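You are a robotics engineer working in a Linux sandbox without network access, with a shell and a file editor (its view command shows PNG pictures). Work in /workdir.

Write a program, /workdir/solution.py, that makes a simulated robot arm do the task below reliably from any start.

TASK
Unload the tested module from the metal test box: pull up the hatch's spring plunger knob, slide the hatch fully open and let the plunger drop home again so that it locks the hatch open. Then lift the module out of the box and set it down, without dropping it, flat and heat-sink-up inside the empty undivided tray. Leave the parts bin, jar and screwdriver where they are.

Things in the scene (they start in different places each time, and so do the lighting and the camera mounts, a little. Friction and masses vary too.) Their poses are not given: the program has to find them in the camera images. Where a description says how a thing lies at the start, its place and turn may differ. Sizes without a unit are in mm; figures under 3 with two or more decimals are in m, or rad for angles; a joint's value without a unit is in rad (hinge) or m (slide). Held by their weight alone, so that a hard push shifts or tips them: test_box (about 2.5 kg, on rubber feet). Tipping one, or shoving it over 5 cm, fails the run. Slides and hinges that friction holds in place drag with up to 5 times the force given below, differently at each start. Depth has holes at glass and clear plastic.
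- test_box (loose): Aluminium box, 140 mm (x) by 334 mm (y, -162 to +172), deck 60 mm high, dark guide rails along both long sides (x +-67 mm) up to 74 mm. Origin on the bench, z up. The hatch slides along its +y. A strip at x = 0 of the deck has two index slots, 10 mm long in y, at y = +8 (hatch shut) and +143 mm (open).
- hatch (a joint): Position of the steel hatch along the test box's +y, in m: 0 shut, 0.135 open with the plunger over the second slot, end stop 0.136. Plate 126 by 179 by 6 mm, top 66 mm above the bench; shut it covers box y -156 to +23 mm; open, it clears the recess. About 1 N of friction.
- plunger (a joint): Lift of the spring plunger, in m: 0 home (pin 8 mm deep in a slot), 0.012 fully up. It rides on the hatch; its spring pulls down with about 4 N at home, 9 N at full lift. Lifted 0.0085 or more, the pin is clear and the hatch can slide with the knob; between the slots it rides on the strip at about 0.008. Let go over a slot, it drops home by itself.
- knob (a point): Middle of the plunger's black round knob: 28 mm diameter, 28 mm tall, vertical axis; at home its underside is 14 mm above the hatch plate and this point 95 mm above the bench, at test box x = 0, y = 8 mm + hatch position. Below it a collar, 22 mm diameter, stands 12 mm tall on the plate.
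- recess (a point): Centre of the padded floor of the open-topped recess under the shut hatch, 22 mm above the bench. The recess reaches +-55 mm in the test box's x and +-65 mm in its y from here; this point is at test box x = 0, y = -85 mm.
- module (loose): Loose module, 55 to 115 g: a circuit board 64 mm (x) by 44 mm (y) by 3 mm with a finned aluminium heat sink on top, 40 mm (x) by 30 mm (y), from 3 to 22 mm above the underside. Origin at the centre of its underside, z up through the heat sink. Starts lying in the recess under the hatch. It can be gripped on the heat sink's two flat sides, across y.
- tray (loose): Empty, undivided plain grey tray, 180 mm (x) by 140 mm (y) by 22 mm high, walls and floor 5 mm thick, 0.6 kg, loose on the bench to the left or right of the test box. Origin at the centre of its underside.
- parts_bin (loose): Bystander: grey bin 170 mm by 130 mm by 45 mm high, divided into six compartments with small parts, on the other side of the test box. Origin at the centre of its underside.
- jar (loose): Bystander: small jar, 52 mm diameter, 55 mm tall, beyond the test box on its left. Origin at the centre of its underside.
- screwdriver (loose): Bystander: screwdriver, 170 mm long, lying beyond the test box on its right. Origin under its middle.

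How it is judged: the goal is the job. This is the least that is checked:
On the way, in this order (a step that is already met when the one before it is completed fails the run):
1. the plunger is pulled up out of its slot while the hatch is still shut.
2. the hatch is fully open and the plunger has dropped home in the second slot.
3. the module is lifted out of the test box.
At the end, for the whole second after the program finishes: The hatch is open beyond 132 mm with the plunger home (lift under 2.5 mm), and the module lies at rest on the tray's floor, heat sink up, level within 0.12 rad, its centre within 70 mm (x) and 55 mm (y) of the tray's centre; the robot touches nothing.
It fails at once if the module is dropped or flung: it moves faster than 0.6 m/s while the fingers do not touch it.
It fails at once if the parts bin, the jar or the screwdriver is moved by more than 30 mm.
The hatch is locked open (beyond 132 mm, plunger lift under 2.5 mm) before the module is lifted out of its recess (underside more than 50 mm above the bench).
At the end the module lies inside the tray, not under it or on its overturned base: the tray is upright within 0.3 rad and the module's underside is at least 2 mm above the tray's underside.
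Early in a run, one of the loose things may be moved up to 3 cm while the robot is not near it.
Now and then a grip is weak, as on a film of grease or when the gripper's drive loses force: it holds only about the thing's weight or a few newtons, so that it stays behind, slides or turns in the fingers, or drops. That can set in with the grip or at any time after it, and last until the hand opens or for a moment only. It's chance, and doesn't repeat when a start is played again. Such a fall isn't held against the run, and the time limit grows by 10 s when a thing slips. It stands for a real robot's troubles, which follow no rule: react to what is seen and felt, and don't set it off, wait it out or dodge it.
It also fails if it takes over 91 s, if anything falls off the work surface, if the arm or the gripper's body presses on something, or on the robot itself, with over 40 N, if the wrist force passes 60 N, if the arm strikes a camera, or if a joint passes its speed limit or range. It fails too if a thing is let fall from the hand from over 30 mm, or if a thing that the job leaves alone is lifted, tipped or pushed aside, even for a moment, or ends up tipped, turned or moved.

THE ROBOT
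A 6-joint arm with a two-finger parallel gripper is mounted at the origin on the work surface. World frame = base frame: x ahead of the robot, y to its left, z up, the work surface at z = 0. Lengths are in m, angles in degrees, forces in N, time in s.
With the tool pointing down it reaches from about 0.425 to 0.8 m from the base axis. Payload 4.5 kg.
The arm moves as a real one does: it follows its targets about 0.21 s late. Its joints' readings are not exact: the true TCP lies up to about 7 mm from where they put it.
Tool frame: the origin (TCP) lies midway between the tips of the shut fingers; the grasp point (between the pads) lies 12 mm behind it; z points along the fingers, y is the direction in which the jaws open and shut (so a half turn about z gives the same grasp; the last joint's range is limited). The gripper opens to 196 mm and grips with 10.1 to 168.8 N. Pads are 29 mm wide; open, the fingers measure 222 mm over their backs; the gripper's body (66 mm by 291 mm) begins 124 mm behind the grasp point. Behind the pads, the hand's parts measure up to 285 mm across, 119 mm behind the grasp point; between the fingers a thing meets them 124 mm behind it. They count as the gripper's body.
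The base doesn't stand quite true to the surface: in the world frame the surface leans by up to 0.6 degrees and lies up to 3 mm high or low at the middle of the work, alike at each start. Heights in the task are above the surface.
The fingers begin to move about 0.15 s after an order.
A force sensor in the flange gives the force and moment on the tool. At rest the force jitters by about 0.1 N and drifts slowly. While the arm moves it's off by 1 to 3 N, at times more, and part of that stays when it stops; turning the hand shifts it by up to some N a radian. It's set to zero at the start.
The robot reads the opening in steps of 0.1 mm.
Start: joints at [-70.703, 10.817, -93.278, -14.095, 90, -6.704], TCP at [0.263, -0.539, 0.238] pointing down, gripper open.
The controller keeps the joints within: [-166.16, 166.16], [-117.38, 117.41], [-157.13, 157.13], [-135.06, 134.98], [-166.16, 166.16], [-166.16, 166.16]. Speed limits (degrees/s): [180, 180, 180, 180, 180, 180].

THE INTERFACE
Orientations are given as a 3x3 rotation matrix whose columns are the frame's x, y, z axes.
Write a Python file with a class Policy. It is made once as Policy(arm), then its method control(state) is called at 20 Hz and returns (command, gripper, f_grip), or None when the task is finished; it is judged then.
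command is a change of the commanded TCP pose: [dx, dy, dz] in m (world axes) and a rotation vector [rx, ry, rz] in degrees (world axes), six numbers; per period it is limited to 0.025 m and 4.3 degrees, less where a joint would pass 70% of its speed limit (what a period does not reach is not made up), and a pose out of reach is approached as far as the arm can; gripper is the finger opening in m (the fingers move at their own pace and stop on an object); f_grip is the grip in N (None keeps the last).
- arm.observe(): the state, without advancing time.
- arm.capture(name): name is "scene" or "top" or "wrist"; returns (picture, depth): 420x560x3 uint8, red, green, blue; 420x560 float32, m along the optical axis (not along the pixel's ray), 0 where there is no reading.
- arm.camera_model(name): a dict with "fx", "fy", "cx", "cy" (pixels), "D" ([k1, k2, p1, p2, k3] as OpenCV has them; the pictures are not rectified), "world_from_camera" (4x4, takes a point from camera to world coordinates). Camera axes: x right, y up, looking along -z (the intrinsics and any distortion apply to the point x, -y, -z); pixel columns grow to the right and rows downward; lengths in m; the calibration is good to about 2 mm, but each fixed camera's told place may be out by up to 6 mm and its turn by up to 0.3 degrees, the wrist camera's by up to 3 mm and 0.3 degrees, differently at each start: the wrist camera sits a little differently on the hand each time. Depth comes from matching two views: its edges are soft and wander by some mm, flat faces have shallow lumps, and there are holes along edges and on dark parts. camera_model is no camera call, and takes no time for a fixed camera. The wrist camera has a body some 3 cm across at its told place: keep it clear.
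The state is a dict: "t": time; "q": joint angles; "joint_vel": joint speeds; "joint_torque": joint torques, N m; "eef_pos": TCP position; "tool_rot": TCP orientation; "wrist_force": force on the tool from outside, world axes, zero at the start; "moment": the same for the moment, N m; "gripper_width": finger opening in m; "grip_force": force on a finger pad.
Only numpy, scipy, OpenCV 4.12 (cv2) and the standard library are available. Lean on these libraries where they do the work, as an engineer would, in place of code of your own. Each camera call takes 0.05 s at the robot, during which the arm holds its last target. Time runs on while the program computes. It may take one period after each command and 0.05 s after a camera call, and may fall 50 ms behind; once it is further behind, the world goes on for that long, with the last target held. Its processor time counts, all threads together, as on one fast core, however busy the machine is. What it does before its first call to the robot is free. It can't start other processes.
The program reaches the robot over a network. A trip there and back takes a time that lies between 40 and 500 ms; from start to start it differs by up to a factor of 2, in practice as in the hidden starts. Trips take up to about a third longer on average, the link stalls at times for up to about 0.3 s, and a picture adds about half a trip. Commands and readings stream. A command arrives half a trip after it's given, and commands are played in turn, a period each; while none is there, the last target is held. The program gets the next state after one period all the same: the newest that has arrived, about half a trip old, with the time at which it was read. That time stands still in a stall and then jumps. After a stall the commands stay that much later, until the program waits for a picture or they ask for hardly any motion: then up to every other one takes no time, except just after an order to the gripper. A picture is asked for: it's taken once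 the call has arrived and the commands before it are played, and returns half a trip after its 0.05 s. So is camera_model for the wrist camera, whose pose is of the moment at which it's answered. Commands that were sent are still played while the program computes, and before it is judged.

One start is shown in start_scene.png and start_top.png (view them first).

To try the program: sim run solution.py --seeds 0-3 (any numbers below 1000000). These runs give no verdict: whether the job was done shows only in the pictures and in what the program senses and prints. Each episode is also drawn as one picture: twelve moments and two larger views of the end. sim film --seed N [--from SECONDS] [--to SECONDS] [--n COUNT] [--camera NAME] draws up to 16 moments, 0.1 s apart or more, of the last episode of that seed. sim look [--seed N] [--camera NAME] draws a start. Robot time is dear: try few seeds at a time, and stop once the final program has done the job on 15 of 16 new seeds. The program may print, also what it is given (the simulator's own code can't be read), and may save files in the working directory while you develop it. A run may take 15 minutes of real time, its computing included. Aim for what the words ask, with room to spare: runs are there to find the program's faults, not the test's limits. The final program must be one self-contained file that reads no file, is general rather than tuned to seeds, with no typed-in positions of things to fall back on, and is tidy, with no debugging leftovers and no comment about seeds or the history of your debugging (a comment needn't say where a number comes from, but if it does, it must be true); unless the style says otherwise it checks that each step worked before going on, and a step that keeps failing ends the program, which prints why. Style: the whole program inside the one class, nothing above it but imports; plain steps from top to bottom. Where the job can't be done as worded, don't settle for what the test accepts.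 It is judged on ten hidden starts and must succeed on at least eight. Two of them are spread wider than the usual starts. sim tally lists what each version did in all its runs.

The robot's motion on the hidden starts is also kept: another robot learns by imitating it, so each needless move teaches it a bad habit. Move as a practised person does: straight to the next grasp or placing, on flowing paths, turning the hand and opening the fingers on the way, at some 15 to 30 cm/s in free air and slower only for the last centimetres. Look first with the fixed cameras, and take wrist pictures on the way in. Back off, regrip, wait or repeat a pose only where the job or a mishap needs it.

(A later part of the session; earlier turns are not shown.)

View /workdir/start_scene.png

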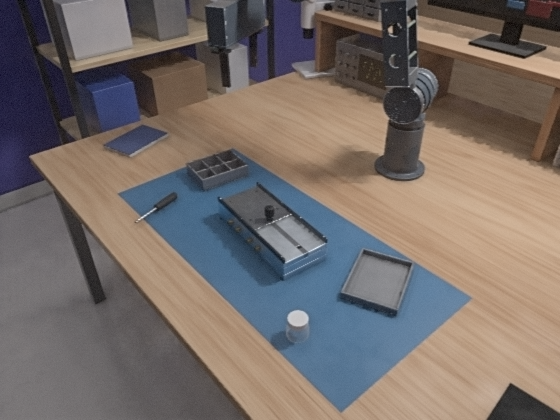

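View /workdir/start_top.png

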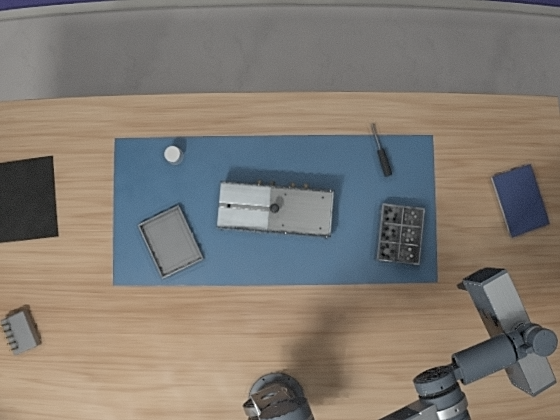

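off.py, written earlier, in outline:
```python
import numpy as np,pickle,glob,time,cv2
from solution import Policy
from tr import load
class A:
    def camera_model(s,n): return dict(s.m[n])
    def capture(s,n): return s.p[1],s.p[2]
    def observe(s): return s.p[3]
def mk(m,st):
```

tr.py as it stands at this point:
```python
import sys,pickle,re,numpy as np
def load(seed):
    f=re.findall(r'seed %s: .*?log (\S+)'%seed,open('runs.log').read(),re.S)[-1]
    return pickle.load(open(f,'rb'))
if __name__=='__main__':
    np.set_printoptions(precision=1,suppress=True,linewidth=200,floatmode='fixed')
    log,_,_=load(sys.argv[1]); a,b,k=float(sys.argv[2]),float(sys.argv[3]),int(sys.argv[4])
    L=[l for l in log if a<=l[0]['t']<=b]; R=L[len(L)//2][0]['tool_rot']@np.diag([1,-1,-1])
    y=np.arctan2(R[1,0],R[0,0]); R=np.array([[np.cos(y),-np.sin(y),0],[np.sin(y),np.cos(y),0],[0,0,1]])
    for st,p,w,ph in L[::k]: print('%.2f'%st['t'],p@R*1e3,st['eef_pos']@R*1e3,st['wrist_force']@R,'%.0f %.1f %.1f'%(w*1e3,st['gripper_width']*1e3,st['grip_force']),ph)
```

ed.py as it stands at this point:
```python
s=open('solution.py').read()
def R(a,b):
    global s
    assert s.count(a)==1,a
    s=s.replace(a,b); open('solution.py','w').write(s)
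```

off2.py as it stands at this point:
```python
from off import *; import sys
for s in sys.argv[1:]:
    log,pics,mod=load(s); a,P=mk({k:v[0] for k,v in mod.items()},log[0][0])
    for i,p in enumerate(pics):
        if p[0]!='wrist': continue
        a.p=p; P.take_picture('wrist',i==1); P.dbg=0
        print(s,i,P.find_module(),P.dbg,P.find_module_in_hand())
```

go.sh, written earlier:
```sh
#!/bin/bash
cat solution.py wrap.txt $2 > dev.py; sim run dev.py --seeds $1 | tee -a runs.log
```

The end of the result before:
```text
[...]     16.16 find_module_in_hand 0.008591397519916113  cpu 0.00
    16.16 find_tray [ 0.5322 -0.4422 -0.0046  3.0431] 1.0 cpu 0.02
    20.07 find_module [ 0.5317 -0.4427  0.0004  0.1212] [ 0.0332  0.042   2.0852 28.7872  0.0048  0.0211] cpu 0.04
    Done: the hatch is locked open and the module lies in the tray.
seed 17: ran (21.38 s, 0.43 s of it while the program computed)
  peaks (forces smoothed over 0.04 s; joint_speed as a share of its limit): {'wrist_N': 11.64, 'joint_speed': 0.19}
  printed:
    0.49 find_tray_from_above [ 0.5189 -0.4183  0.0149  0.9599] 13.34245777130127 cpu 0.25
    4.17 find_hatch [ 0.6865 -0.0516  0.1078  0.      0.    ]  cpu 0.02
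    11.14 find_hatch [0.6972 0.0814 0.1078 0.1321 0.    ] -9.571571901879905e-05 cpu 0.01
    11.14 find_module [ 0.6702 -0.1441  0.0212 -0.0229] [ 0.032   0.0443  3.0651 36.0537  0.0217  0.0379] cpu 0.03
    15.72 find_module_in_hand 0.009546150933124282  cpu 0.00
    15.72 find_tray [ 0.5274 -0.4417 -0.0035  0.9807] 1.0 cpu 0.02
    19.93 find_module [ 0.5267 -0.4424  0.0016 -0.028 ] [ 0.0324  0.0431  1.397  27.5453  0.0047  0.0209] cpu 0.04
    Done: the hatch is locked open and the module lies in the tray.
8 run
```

```bash
cd /workdir; cat > hatchchk.py <<'E'
# independent check: a screw in the hatch plate against a bolt on the rail, before and after
from off import *; import sys
def spot(P,x,y,h,sign,r):
    T=P.tool_pose()@P.mount; rays=P.cameras['wrist']['rays']@T[:3,:3].T; n=np.r_[-P.bench[:2],1]
    k=(h+P.bench[2]-n@T[:3,3])/(rays@n); B=(T[:3,3]+rays*k[...,None]-P.box)@P.turn(P.box_yaw)
    g=cv2.cvtColor(P.picture,cv2.COLOR_RGB2GRAY); g=cv2.morphologyEx(g,cv2.MORPH_TOPHAT if sign>0 else cv2.MORPH_BLACKHAT,np.ones((1,13))).astype(float)
    w=(abs(B[...,0]-x)<r)&(abs(B[...,1]-y)<.012); W=np.clip(g[w]-.5*g[w].max(),0,None)
    return (B[w][:,1]*W).sum()/W.sum()
for s in sys.argv[1:]:
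    log,pics,mod=load(s); a,P=mk({k:v[0] for k,v in mod.items()},log[0][0]); o=[]
    for i in (1,2):
        a.p=pics[i]; P.take_picture('wrist',i==1); R=P.state['tool_rot']; P.yaw=np.arctan2(R[1,0],R[0,0]); P.find_hatch(i==1)
        o.append((spot(P,.048,-.02+.135*(i-1),.065,-1,.008),spot(P,.067,-.035,.074,1,.0025)))
    print(s,np.array(o).ravel()*1e3,'hatch travel %.1f'%(1e3*(o[1][0]-o[1][1]-o[0][0]+o[0][1])))
E
python3 hatchchk.py 3 4 5 10 11 12 13 14 15 16 17; python3 tr.py 15 13.6 16.8 2 | cut -c1-125
```

```bash
cd /workdir; cp $(ls -t pics/film_*_15.png | head -1) pics/f.png
```

View /workdir/pics/f.png

```text
3 [-19.5921 -29.0611 117.7153 -28.3374] hatch travel 136.6
4 [-18.2116 -28.6071 117.2237 -29.6793] hatch travel 136.5
5 [-19.0465 -28.4199 116.1994 -29.2358] hatch travel 136.1
10 [-17.9944 -28.0391 117.2485 -29.011 ] hatch travel 136.2
11 [-19.2162 -29.6926 117.8139 -29.023 ] hatch travel 136.4
12 [-18.4213 -29.0886 117.2633 -30.0623] hatch travel 136.7
13 [-19.8749 -29.4369 116.1375 -30.4531] hatch travel 137.0
14 [-20.9114 -31.3226 116.3998 -31.661 ] hatch travel 137.6
15 [-19.8508 -30.1883 116.76   -30.5152] hatch travel 136.9
16 [-20.9741 -31.7342 117.1954 -30.4722] hatch travel 136.9
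17 [-20.5729 -30.0114 116.353  -29.634 ] hatch travel 136.5
13.60 [632.5 109.0  28.4] [632.6 108.0  31.4] [-2.8 -1.7  0.5] 0 52.0 0.0 job:99 transfer:149 close_on:194 hold:259
13.68 [632.5 109.0  28.4] [632.6 108.0  29.8] [-3.6 -1.5  0.4] 0 52.0 0.0 job:99 transfer:149 close_on:194 hold:259
13.82 [632.5 109.0  28.4] [632.6 108.0  28.9] [-2.7 -1.6  0.7] 0 49.4 0.0 job:99 transfer:149 close_on:194 hold:259
13.91 [632.5 109.0  28.4] [632.6 108.0  28.7] [-3.2 -0.4  0.7] 0 33.2 0.2 job:99 transfer:149 close_on:194 hold:259
14.00 [632.5 109.0  29.9] [632.7 108.0  28.7] [-4.6 -2.0  2.9] 0 29.8 20.0 job:99 transfer:154 move:254
14.11 [632.5 108.9  37.4] [632.7 108.0  28.7] [-4.0 -2.2  2.4] 0 29.8 20.0 job:99 transfer:154 move:254
14.22 [632.1 108.1  50.9] [632.6 108.1  28.5] [-3.0 -2.6  1.1] 0 30.0 6.9 job:99 transfer:154 move:254
14.31 [630.9 105.5  70.2] [632.6 108.1  28.5] [-2.9 -2.6  1.1] 0 30.0 6.9 job:99 transfer:154 move:254
14.40 [626.9  97.1  93.7] [632.5 108.1  28.4] [-2.9 -2.3  0.9] 0 30.0 6.9 job:99 transfer:154 move:254
14.51 [617.0  76.3 108.0] [631.1 108.1  29.5] [-3.0 -0.9 -1.5] 0 30.0 6.9 job:99 transfer:154 move:254
14.58 [605.1  51.0 108.2] [630.9 108.1  34.3] [-3.2 -1.1 -1.9] 0 30.0 6.9 job:99 transfer:154 move:254
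14.70 [595.0  29.7 108.2] [631.2 107.7  48.6] [-2.3  0.2 -0.9] 0 8.9 0.0 job:99 transfer:154 move:254
14.74 [592.7  24.8 108.2] [630.9 106.9  55.3] [-1.7 -1.1 -1.3] 0 3.7 0.0 job:99 transfer:154 move:254
14.91 [592.7  24.8 108.2] [626.4  94.6  87.5] [-1.3  0.9  2.3] 52 0.4 0.0 job:100 let_go:204 hold:259
15.00 [592.7  24.8 108.2] [620.1  78.7 100.0] [-1.0  1.4  2.7] 52 0.4 0.0 job:100 let_go:204 hold:259
15.11 [592.7  24.8 112.7] [608.9  55.6 105.8] [-1.7 -1.0  2.0] 52 0.4 0.0 job:101 rise_and_look:283 move:254
15.20 [592.7  25.3 123.1] [600.8  39.9 107.2] [-2.7 -2.4  0.0] 52 0.4 0.0 job:101 rise_and_look:283 move:254
15.29 [593.0  27.8 139.4] [596.3  31.2 107.7] [-2.5 -2.4  0.7] 52 0.7 0.0 job:101 rise_and_look:283 move:254
15.38 [594.1  38.9 157.1] [594.4  27.5 107.9] [-3.0 -1.1  1.2] 52 12.5 0.0 job:101 rise_and_look:283 move:254
15.50 [596.0  58.3 158.7] [593.4  25.2 109.1] [-2.3 -0.7  1.4] 52 39.1 0.0 job:101 rise_and_look:283 move:254
15.62 [597.7  74.7 158.7] [592.1  24.8 113.9] [-2.9 -1.0 -1.4] 52 50.8 0.0 job:101 rise_and_look:283 move:254
15.67 [599.1  88.1 158.7] [592.2  24.8 118.3] [-3.3 -0.9 -2.2] 52 51.5 0.0 job:101 rise_and_look:283 move:254
15.81 [600.1  98.2 158.7] [593.3  28.5 137.4] [-3.3 -2.0  1.2] 52 52.0 0.0 job:101 rise_and_look:283 move:254
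15.92 [600.8 105.1 158.7] [595.3  40.1 150.3] [-2.8 -3.7  3.1] 52 52.0 0.0 job:101 rise_and_look:283 move:254
16.02 [601.1 108.1 158.7] [596.5  55.2 155.6] [-3.8 -3.4  1.1] 52 52.0 0.0 job:101 rise_and_look:283 move:254
16.07 [601.1 108.1 158.7] [597.2  63.1 157.3] [-3.7 -0.9  2.4] 52 52.0 0.0 job:101 rise_and_look:284 look:325 catch_up:263 ho
16.21 [601.1 108.1 158.7] [598.8  82.3 158.6] [-2.5  0.0  0.6] 52 52.0 0.0 job:101 rise_and_look:284 look:325 catch_up:263 ho
16.31 [602.2 106.9 157.8] [599.6  92.9 158.7] [-3.2 -0.2  0.2] 52 52.0 0.0 job:99 transfer:148 move:254
16.78 [608.3 107.6 153.4] [601.0 107.1 158.6] [-2.6 -1.7  1.2] 52 52.0 0.0 job:99 transfer:148 move:254
```

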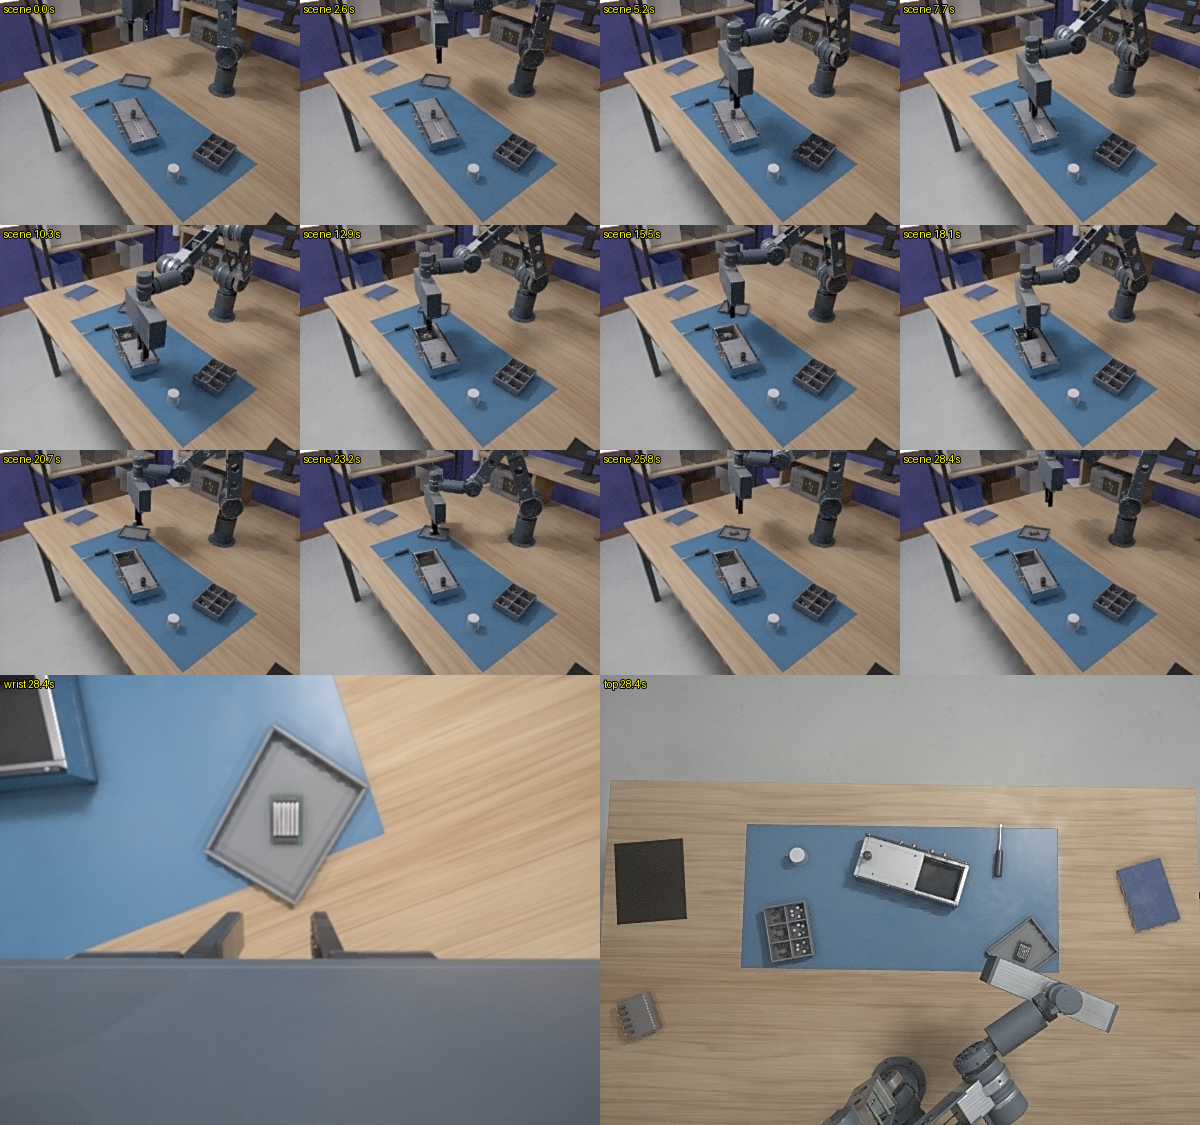

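```bash
cd /workdir; python3 - <<'E'
from ed import R
R("found, contrast = None, 13.0","found, contrast = None, 5.0")
R("""            if hatch > self.HATCH_OPEN - 0.006 and lift == 0:
""","""            if lift == 0 and hatch > self.HATCH_OPEN - 0.01:  # home, so in the second slot
""")
R("for blob, _, size, _ in self.blobs(abs","for blob, centre, size, _ in self.blobs(abs")
R("""                top = self.points[blob & (self.heights > np.percentile(self.heights[blob], 85) - 0.003)]
                return np.r_[top[:, :2].mean(axis=0), np.median(top[:, 2])]
""","""                top = blob & (self.heights > np.percentile(self.heights[blob], 85) - 0.003)
                return np.r_[centre, np.median(self.points[top][:, 2])]
""")
R("np.linspace(-0.048, 0.048, 13)","np.linspace(-0.064, 0.064, 15)")
R("axis=-1) < 0.16","axis=-1) < 0.17")
R("""        yield from self.move(self.way_down(place, place[2] + 0.04), slow_end=0.02, limit=self.unless_pressing())
        for _ in range(self.TRIES):
            if (yield from self.wait_for(lambda: self.felt()[2] > 2.5 or not self.while_holding())):
                break
            yield from self.move([self.pos - 0.0015 * self.UP])
        return place
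""",'''        yield from self.set_down(place)
        return place

    def set_down(self, place):
        """Lower the module until the tray's floor is felt, or until it slips out."""
        unless_pressing = self.unless_pressing()

        def limit():
            return min(unless_pressing(), self.while_holding(), 0.025 if self.pos[2] < place[2] + 0.015 else np.inf)

        yield from self.move(self.way_down(place, place[2] + 0.04), slow_end=0.018, limit=limit)
        for _ in range(self.TRIES):
            if (yield from self.wait_for(lambda: self.felt()[2] > 2.5 or not self.while_holding())):
                return
            yield from self.move([self.pos - 0.002 * self.UP])
        raise RuntimeError("the tray's floor is not felt under the module")
''')
R("hang - 0.001)","hang - 0.0015)")
R("""        way_in = self.way_down(grasp, grasp[2] + 0.05)
""","""        self.opening = self.find_room_for_fingers(grasp, module_yaw)
        way_in = self.way_down(grasp, grasp[2] + 0.05)
""")
R('''    def find_module_in_hand(''','''    def find_room_for_fingers(self, grasp, yaw):
        """The widest opening at which both fingers come down clear of what stands around the module."""
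        x, y, z = np.moveaxis((self.points - grasp) @ self.turn(yaw), -1, 0)
        obstacles = abs(y[(abs(x) < 0.017) & (abs(y) > 0.022) & (z > 0.002) & (z < 0.11)])
        for opening in (self.OPENING, 0.044, 0.037):
            if (obstacles < opening / 2 + self.FINGER_THICKNESS + 0.001).sum() < 15:
                return opening
        raise RuntimeError("there is no room for the fingers beside the module")

    def find_module_in_hand(''')
R("(z > 0.002) & (z < 0.11)","(z > 0.002) & (self.heights < 0.125)")
R("    OPENING = 0.052\n","    OPENING = 0.052\n    FINGER_THICKNESS = 0.013\n")
R("""        self.opening, self.grip = 0.0, grip
        seen_open = False
""","""        open_gap, seen_open = self.opening - 0.003, False
        self.opening, self.grip = 0.0, grip
""")
R("gap > self.OPENING - 0.008","gap > open_gap")
R('''"""Grip the knob and pull it up; the spring's force shows that it came along."""''','''"""Grip the knob and pull it up, until the spring's force shows that it came along."""''')
E
python3 off2.py 0 1 2 3 4 5 10 11 12 13 14 15 16 17 | cut -c1-140 | grep -v 'None 0 None'
cat > inj.txt <<'E'

_Q=Policy
class Policy(_Q):
    """test only: open the fingers for a moment to exercise the recovery paths"""
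    n1=n2=0
    def control(s,st):
        r=super().control(st)
        if r is None: return r
        ph=s._log[-1][3]; k=int(abs(s.cameras['top']['world_from_camera'][0,3])*1e6)%4
        if k%2==0 and 'slide_hatch' in ph:
            s.n1+=1
            if s.n1==26: print('INJECT let go mid slide'); s.opening=.052; s.force_zero=s.force_zero+30*s.turn(s.box_yaw)[:,1]
        if k%2==1 and 'pull_plunger' in ph and 'move' in ph and s.opening==0:
            s.n1+=1
            if s.n1==1: print('INJECT lose knob'); s.opening=.030
        if 'transfer' in ph and 'move' in ph and s.opening==0:
            s.n2+=1; at=(14,19,24,29)[k]
            if at<=s.n2<at+3:
                if s.n2==at: print('INJECT drop',st['t'],s.pos)
                return r[0],.033,r[2]
        return r
E
./go.sh 20-25 inj.txt| cut -c1-170 | grep -v -e find_box -e find_knob -e drawn -e ' log '
```

```text
0 2 (array([ 0.5936, -0.0476,  0.022 ]), -0.157269108155081) [ 0.0344  0.0415  2.8778 33.6404  0.0217  0.0377] None
1 2 (array([ 0.6982, -0.0585,  0.0172]), 0.21538979592483032) [ 0.0325  0.0449  2.544  28.394   0.0219  0.039 ] None
2 2 (array([ 0.4312, -0.1653,  0.0191]), -0.5255872944505602) [ 0.0338  0.0444  4.6721 39.9829  0.022   0.0391] None
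3 2 (array([ 0.5791, -0.1321,  0.0191]), -0.16169583841775537) [ 0.0336  0.0432  2.1458 34.0324  0.0218  0.0385] None
3 3 None 0 0.007993709496245156
3 4 (array([0.5543, 0.4463, 0.0063]), -0.1892747781220796) [ 0.031   0.0421  0.9616 28.3305  0.0044  0.0208] None
3 5 (array([0.5563, 0.4453, 0.0062]), -0.18972036381670088) [ 0.0332  0.0425  1.2634 31.7539  0.0046  0.0208] None
4 2 (array([ 0.5148, -0.0795,  0.0179]), -0.4467387361434516) [ 0.0336  0.0421  2.5202 32.133   0.0218  0.0387] None
4 3 (array([ 0.5146, -0.0779,  0.0183]), -0.44808016232218706) [ 0.0337  0.0412  2.125  28.4932  0.0218  0.0378] None
5 2 (array([ 0.6496, -0.0639,  0.0203]), -0.30836640066000154) [ 0.0321  0.0427  2.8939 31.0754  0.0216  0.0383] None
5 3 None 0 0.009723623691127463
5 4 (array([ 0.4132, -0.2862,  0.0025]), -0.31975211064479336) [ 0.03    0.043   2.0538 29.7789  0.0046  0.0208] None
10 2 (array([ 0.624 , -0.1899,  0.0176]), -0.00036797870451454884) [ 0.0327  0.0427  2.4084 34.1616  0.0217  0.038 ] None
10 3 None 0 0.00905481402845223
10 4 (array([ 0.4121, -0.443 , -0.001 ]), 0.006851229764836653) [ 0.0322  0.0456  2.5214 20.4162  0.0051  0.0208] None
11 2 (array([ 0.4168, -0.0814,  0.0203]), -0.5128217915000062) [ 0.0357  0.0419  6.5144 39.3267  0.0219  0.0384] None
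11 3 None 0 0.009240032507438089
11 4 (array([ 0.427 , -0.2787,  0.0012]), -0.5179512149341301) [ 0.0324  0.043   2.1485 31.6119  0.0047  0.0208] None
12 2 (array([0.4603, 0.008 , 0.0229]), -0.43653684367836276) [ 0.0341  0.0417  2.5375 28.3298  0.0218  0.0389] None
12 3 None 0 0.0087034431253194
12 4 (array([ 0.5747, -0.4033,  0.0009]), -0.43773532845722984) [ 0.0336  0.0444  1.5754 23.8475  0.0048  0.021 ] None
13 2 (array([ 0.5899, -0.0032,  0.0208]), -0.4513403077265097) [ 0.034   0.0429  5.8588 25.9815  0.0219  0.0386] None
13 3 None 0 0.008683736500650293
13 4 (array([ 0.5255, -0.4721, -0.0007]), -0.4529355537622497) [ 0.0335  0.0433  1.5303 28.6171  0.0049  0.0211] None
14 1 (array([0.5861, 0.3697, 0.0114]), -0.1945181982055626) [0.0285 0.051  2.0339 9.8126 0.0065 0.032 ] None
14 2 (array([0.4981, 0.01  , 0.0198]), 0.33686430602211015) [ 0.0332  0.0424  1.9942 24.3394  0.022   0.0383] None
14 3 None 0 0.008358789294119142
14 4 (array([ 0.63  , -0.2926, -0.001 ]), 0.3336489011021162) [ 0.0323  0.0433  1.133  16.1069  0.0046  0.0206] None
15 2 (array([ 0.629 , -0.1277,  0.0204]), -0.37194399138210943) [ 0.0331  0.0424  2.559  33.0763  0.0218  0.0385] None
15 3 (array([ 0.6293, -0.1266,  0.0204]), -0.3736966618190316) [ 0.0344  0.0448  1.3865 28.7322  0.0219  0.0389] None
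15 4 None 0 0.008642352056191101
15 5 (array([ 0.4071, -0.38  ,  0.0021]), -0.36430107313496496) [ 0.0322  0.0433  1.1994 10.0637  0.0048  0.0204] None
15 6 (array([ 0.4098, -0.3811,  0.0014]), -0.3855016239852602) [ 0.0322  0.0426  2.1469 14.4059  0.0048  0.0204] None
16 2 (array([ 0.46  , -0.0454,  0.0223]), 0.12381008195358878) [ 0.0336  0.0436  3.1417 34.803   0.0219  0.0383] None
16 3 None 0 0.008591397519916113
16 4 (array([ 0.5317, -0.4427,  0.0004]), 0.12118033005606765) [ 0.0332  0.042   2.0852 28.7872  0.0048  0.0211] None
17 2 (array([ 0.6702, -0.1441,  0.0212]), -0.022871457259972416) [ 0.032   0.0443  3.0651 36.0537  0.0217  0.0379] None
17 3 None 0 0.009546150933124282
17 4 (array([ 0.5267, -0.4424,  0.0016]), -0.02800424786061817) [ 0.0324  0.0431  1.397  27.5453  0.0047  0.0209] None
seed 20: ran (30.5 s, 0.53 s of it while the program computed)
  peaks (forces smoothed over 0.04 s; joint_speed as a share of its limit): {'wrist_N': 11.45, 'joint_speed': 0.32}
  printed:
    0.58 find_tray_from_above [0.4273 0.3553 0.0331 1.2217] 11.077640533447266 cpu 0.26
    4.09 find_hatch [ 0.4486 -0.0807  0.1084  0.      0.    ]  cpu 0.02
    INJECT let go mid slide
    The hatch jammed; letting go of it.
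    10.22 find_hatch [0.4466 0.0185 0.1171 0.1001 0.008 ] 0.007497240894123874 cpu 0.01
    16.71 find_hatch [0.4446 0.0565 0.1101 0.1378 0.    ] 0.00022299160648865668 cpu 0.02
    16.71 find_module [ 0.4455 -0.1813  0.022   0.3203] [ 0.0332  0.0436  2.5323 24.2824  0.0218  0.0378] cpu 0.06
    16.71 find_room_for_fingers 0.052  cpu 0.00
    INJECT drop 19.4833 [ 0.4415 -0.1358  0.1451]
    The module slipped out of the fingers.
    22.30 find_module [ 0.7024 -0.3236  0.0003  0.0955] [ 0.0318  0.0425  1.1055  7.9553 -0.0001  0.0244] cpu 0.05
    22.30 find_room_for_fingers 0.052  cpu 0.00
    The grasp missed the heat sink.
    27.62 find_module None  cpu 0.02
    29.04 find_module None  cpu 0.02
    Stopped: the module is not to be seen lying heat sink up.
seed 21: ran (29.32 s, 0.16 s of it while the program computed)
  peaks (forces smoothed over 0.04 s; joint_speed as a share of its limit): {'wrist_N': 12.48, 'joint_speed': 0.25}
  printed:
    0.48 find_tray_from_above [0.46   0.45   0.0365 1.5708] 16.253625869750977 cpu 0.25
    4.34 find_hatch [0.5201 0.0806 0.1075 0.     0.    ]  cpu 0.02
    INJECT lose knob
    The knob slipped; gripping it again.
    13.94 find_hatch [0.552  0.2151 0.1071 0.1385 0.    ] 0.0007390840940110499 cpu 0.01
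    13.94 find_module [ 0.4987 -0.0031  0.0205 -0.4848] [ 0.034   0.0425  1.8461 32.8921  0.022   0.0383] cpu 0.03
    13.94 find_room_for_fingers 0.052  cpu 0.00
    INJECT drop 16.85 [0.4781 0.1443 0.1075]
    The module slipped out of the fingers.
    19.77 find_module [ 0.4853  0.1421  0.0692 -0.4614] [ 0.0415  0.05    2.2529 44.3602  0.0661  0.0897] cpu 0.03
    19.77 find_room_for_fingers 0.052  cpu 0.00
    24.21 find_module_in_hand 0.00575559746230115  cpu 0.00
    24.21 find_tray [0.4728 0.4141 0.0011 1.6095] 1.0 cpu 0.02
    27.92 find_module [ 0.4716  0.4171  0.0057 -0.4681] [ 0.0342  0.0429  1.8728 30.2047  0.0049  0.0212] cpu 0.02
    Done: the hatch is locked open and the module lies in the tray.
seed 22: ran (26.92 s, 0.45 s of it while the program computed)
  peaks (forces smoothed over 0.04 s; joint_speed as a share of its limit): {'wrist_N': 12.71, 'joint_speed': 0.2}
  printed:
    0.65 find_tray_from_above [ 0.3745 -0.2943  0.0278  2.0071] 12.24312973022461 cpu 0.25
    4.55 find_hatch [0.5707 0.0094 0.1057 0.     0.    ]  cpu 0.02
    INJECT let go mid slide
    The hatch jammed; letting go of it.
    11.03 find_hatch [0.5629 0.0932 0.1135 0.0873 0.008 ] 0.007730977639515954 cpu 0.02
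    17.97 find_hatch [0.5561 0.1449 0.1064 0.1372 0.    ] 0.00039674422554712707 cpu 0.02
    17.97 find_module [ 0.577  -0.0767  0.0191  0.3025] [ 0.0319  0.0448  1.8971 26.7001  0.0219  0.0377] cpu 0.03
    17.97 find_room_for_fingers 0.052  cpu 0.00
    INJECT drop 20.7083 [ 0.5211 -0.1315  0.1067]
    The module slipped out of the fingers.
    23.91 find_module None  cpu 0.03
    25.43 find_module None  cpu 0.02
    Stopped: the module is not to be seen lying heat sink up.
seed 23: ran (25.7 s, 0.51 s of it while the program computed)
  peaks (forces smoothed over 0.04 s; joint_speed as a share of its limit): {'wrist_N': 12.6, 'joint_speed': 0.18}
  printed:
    0.50 find_tray_from_above [ 0.5401 -0.2639  0.0224  0.0873] 15.25448226928711 cpu 0.30
    4.62 find_hatch [0.6487 0.0971 0.109  0.     0.    ]  cpu 0.02
    INJECT let go mid slide
    The hatch jammed; letting go of it.
    10.88 find_hatch [0.6695 0.1857 0.1159 0.094  0.008 ] 0.007577596985353166 cpu 0.01
    17.48 find_hatch [0.6795 0.2293 0.1087 0.1373 0.    ] 0.00027796422522075037 cpu 0.02
    17.48 find_module [ 0.628   0.0099  0.0223 -0.4095] [ 0.0326  0.0423  1.7702 14.8115  0.0218  0.038 ] cpu 0.03
    17.48 find_room_for_fingers 0.052  cpu 0.00
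    INJECT drop 20.2333 [ 0.5963 -0.062   0.1095]
    The module slipped out of the fingers.
    22.91 find_module None  cpu 0.02
    24.23 find_module None  cpu 0.03
    Stopped: the module is not to be seen lying heat sink up.
seed 24: ran (35.31 s, 0.22 s of it while the program computed)
  peaks (forces smoothed over 0.04 s; joint_speed as a share of its limit): {'wrist_N': 12.65, 'joint_speed': 0.27}
  printed:
    0.62 find_tray_from_above [0.4714 0.4338 0.0238 2.1817] 23.15704917907715 cpu 0.27
    4.54 find_hatch [0.5478 0.1006 0.1079 0.     0.    ]  cpu 0.02
    INJECT let go mid slide
    The hatch jammed; letting go of it.
    10.68 find_hatch [0.5452 0.1916 0.1161 0.0941 0.008 ] 0.0076443540310627 cpu 0.02
    17.27 find_hatch [0.5449 0.2352 0.109  0.1367 0.    ] 0.00022124584454569218 cpu 0.02
    17.27 find_module [ 0.5467  0.0065  0.0217 -0.2506] [ 0.0341  0.042   5.4609 39.9799  0.0217  0.0386] cpu 0.05
    17.27 find_room_for_fingers 0.052  cpu 0.00
    INJECT drop 20.4833 [0.5034 0.1872 0.1446]
    The module slipped out of the fingers.
    23.68 find_module None  cpu 0.03
    25.18 find_module [ 0.5026  0.2009  0.0692 -0.26  ] [ 0.0435  0.0615  6.9443 29.4764  0.0653  0.0873] cpu 0.03
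    25.18 find_room_for_fingers 0.052  cpu 0.00
    29.93 find_module_in_hand 0.005984919141755772  cpu 0.00
    29.93 find_tray [0.4734 0.3961 0.0023 2.1519] 1.0 cpu 0.04
    33.88 find_module [ 0.4755  0.398   0.0072 -0.2564] [ 0.03    0.0443  2.4056 36.9817  0.0047  0.021 ] cpu 0.02
    Done: the hatch is locked open and the module lies in the tray.
seed 25: ran (29.67 s, 0.49 s of it while the program computed)
  peaks (forces smoothed over 0.04 s; joint_speed as a share of its limit): {'wrist_N': 14.33, 'joint_speed': 0.35}
  printed:
    0.53 find_tray_from_above [0.4207 0.3642 0.0208 0.7854] 15.48568344116211 cpu 0.26
    4.15 find_hatch [0.4664 0.0306 0.1078 0.     0.    ]  cpu 0.02
    INJECT lose knob
    The knob slipped; gripping it again.
    13.71 find_hatch [0.4742 0.1685 0.1094 0.1377 0.    ] 0.00034131878199468446 cpu 0.02
    13.71 find_module [ 0.4479 -0.066   0.0215  0.0981] [ 0.0345  0.0441  2.0118 27.8264  0.0219  0.0378] cpu 0.03
    13.71 find_room_for_fingers 0.052  cpu 0.00
    INJECT drop 16.5833 [0.4326 0.0489 0.1444]
    The module slipped out of the fingers.
    19.48 find_module [0.4405 0.0792 0.0666 0.1316] [ 0.0312  0.0433  1.699  33.0593  0.0659  0.0829] cpu 0.04
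    19.48 find_room_for_fingers 0.052  cpu 0.00
    23.82 find_module_in_hand 0.009003919039537192  cpu 0.00
    23.82 find_tray [0.444  0.3499 0.0022 0.7719] 1.0 cpu 0.03
    28.20 find_module [0.4449 0.3522 0.007  0.1325] [ 0.0326  0.0444  1.4819 21.9554  0.0046  0.021 ] cpu 0.02
    Done: the hatch is locked open and the module lies in the tray.
6 run
```

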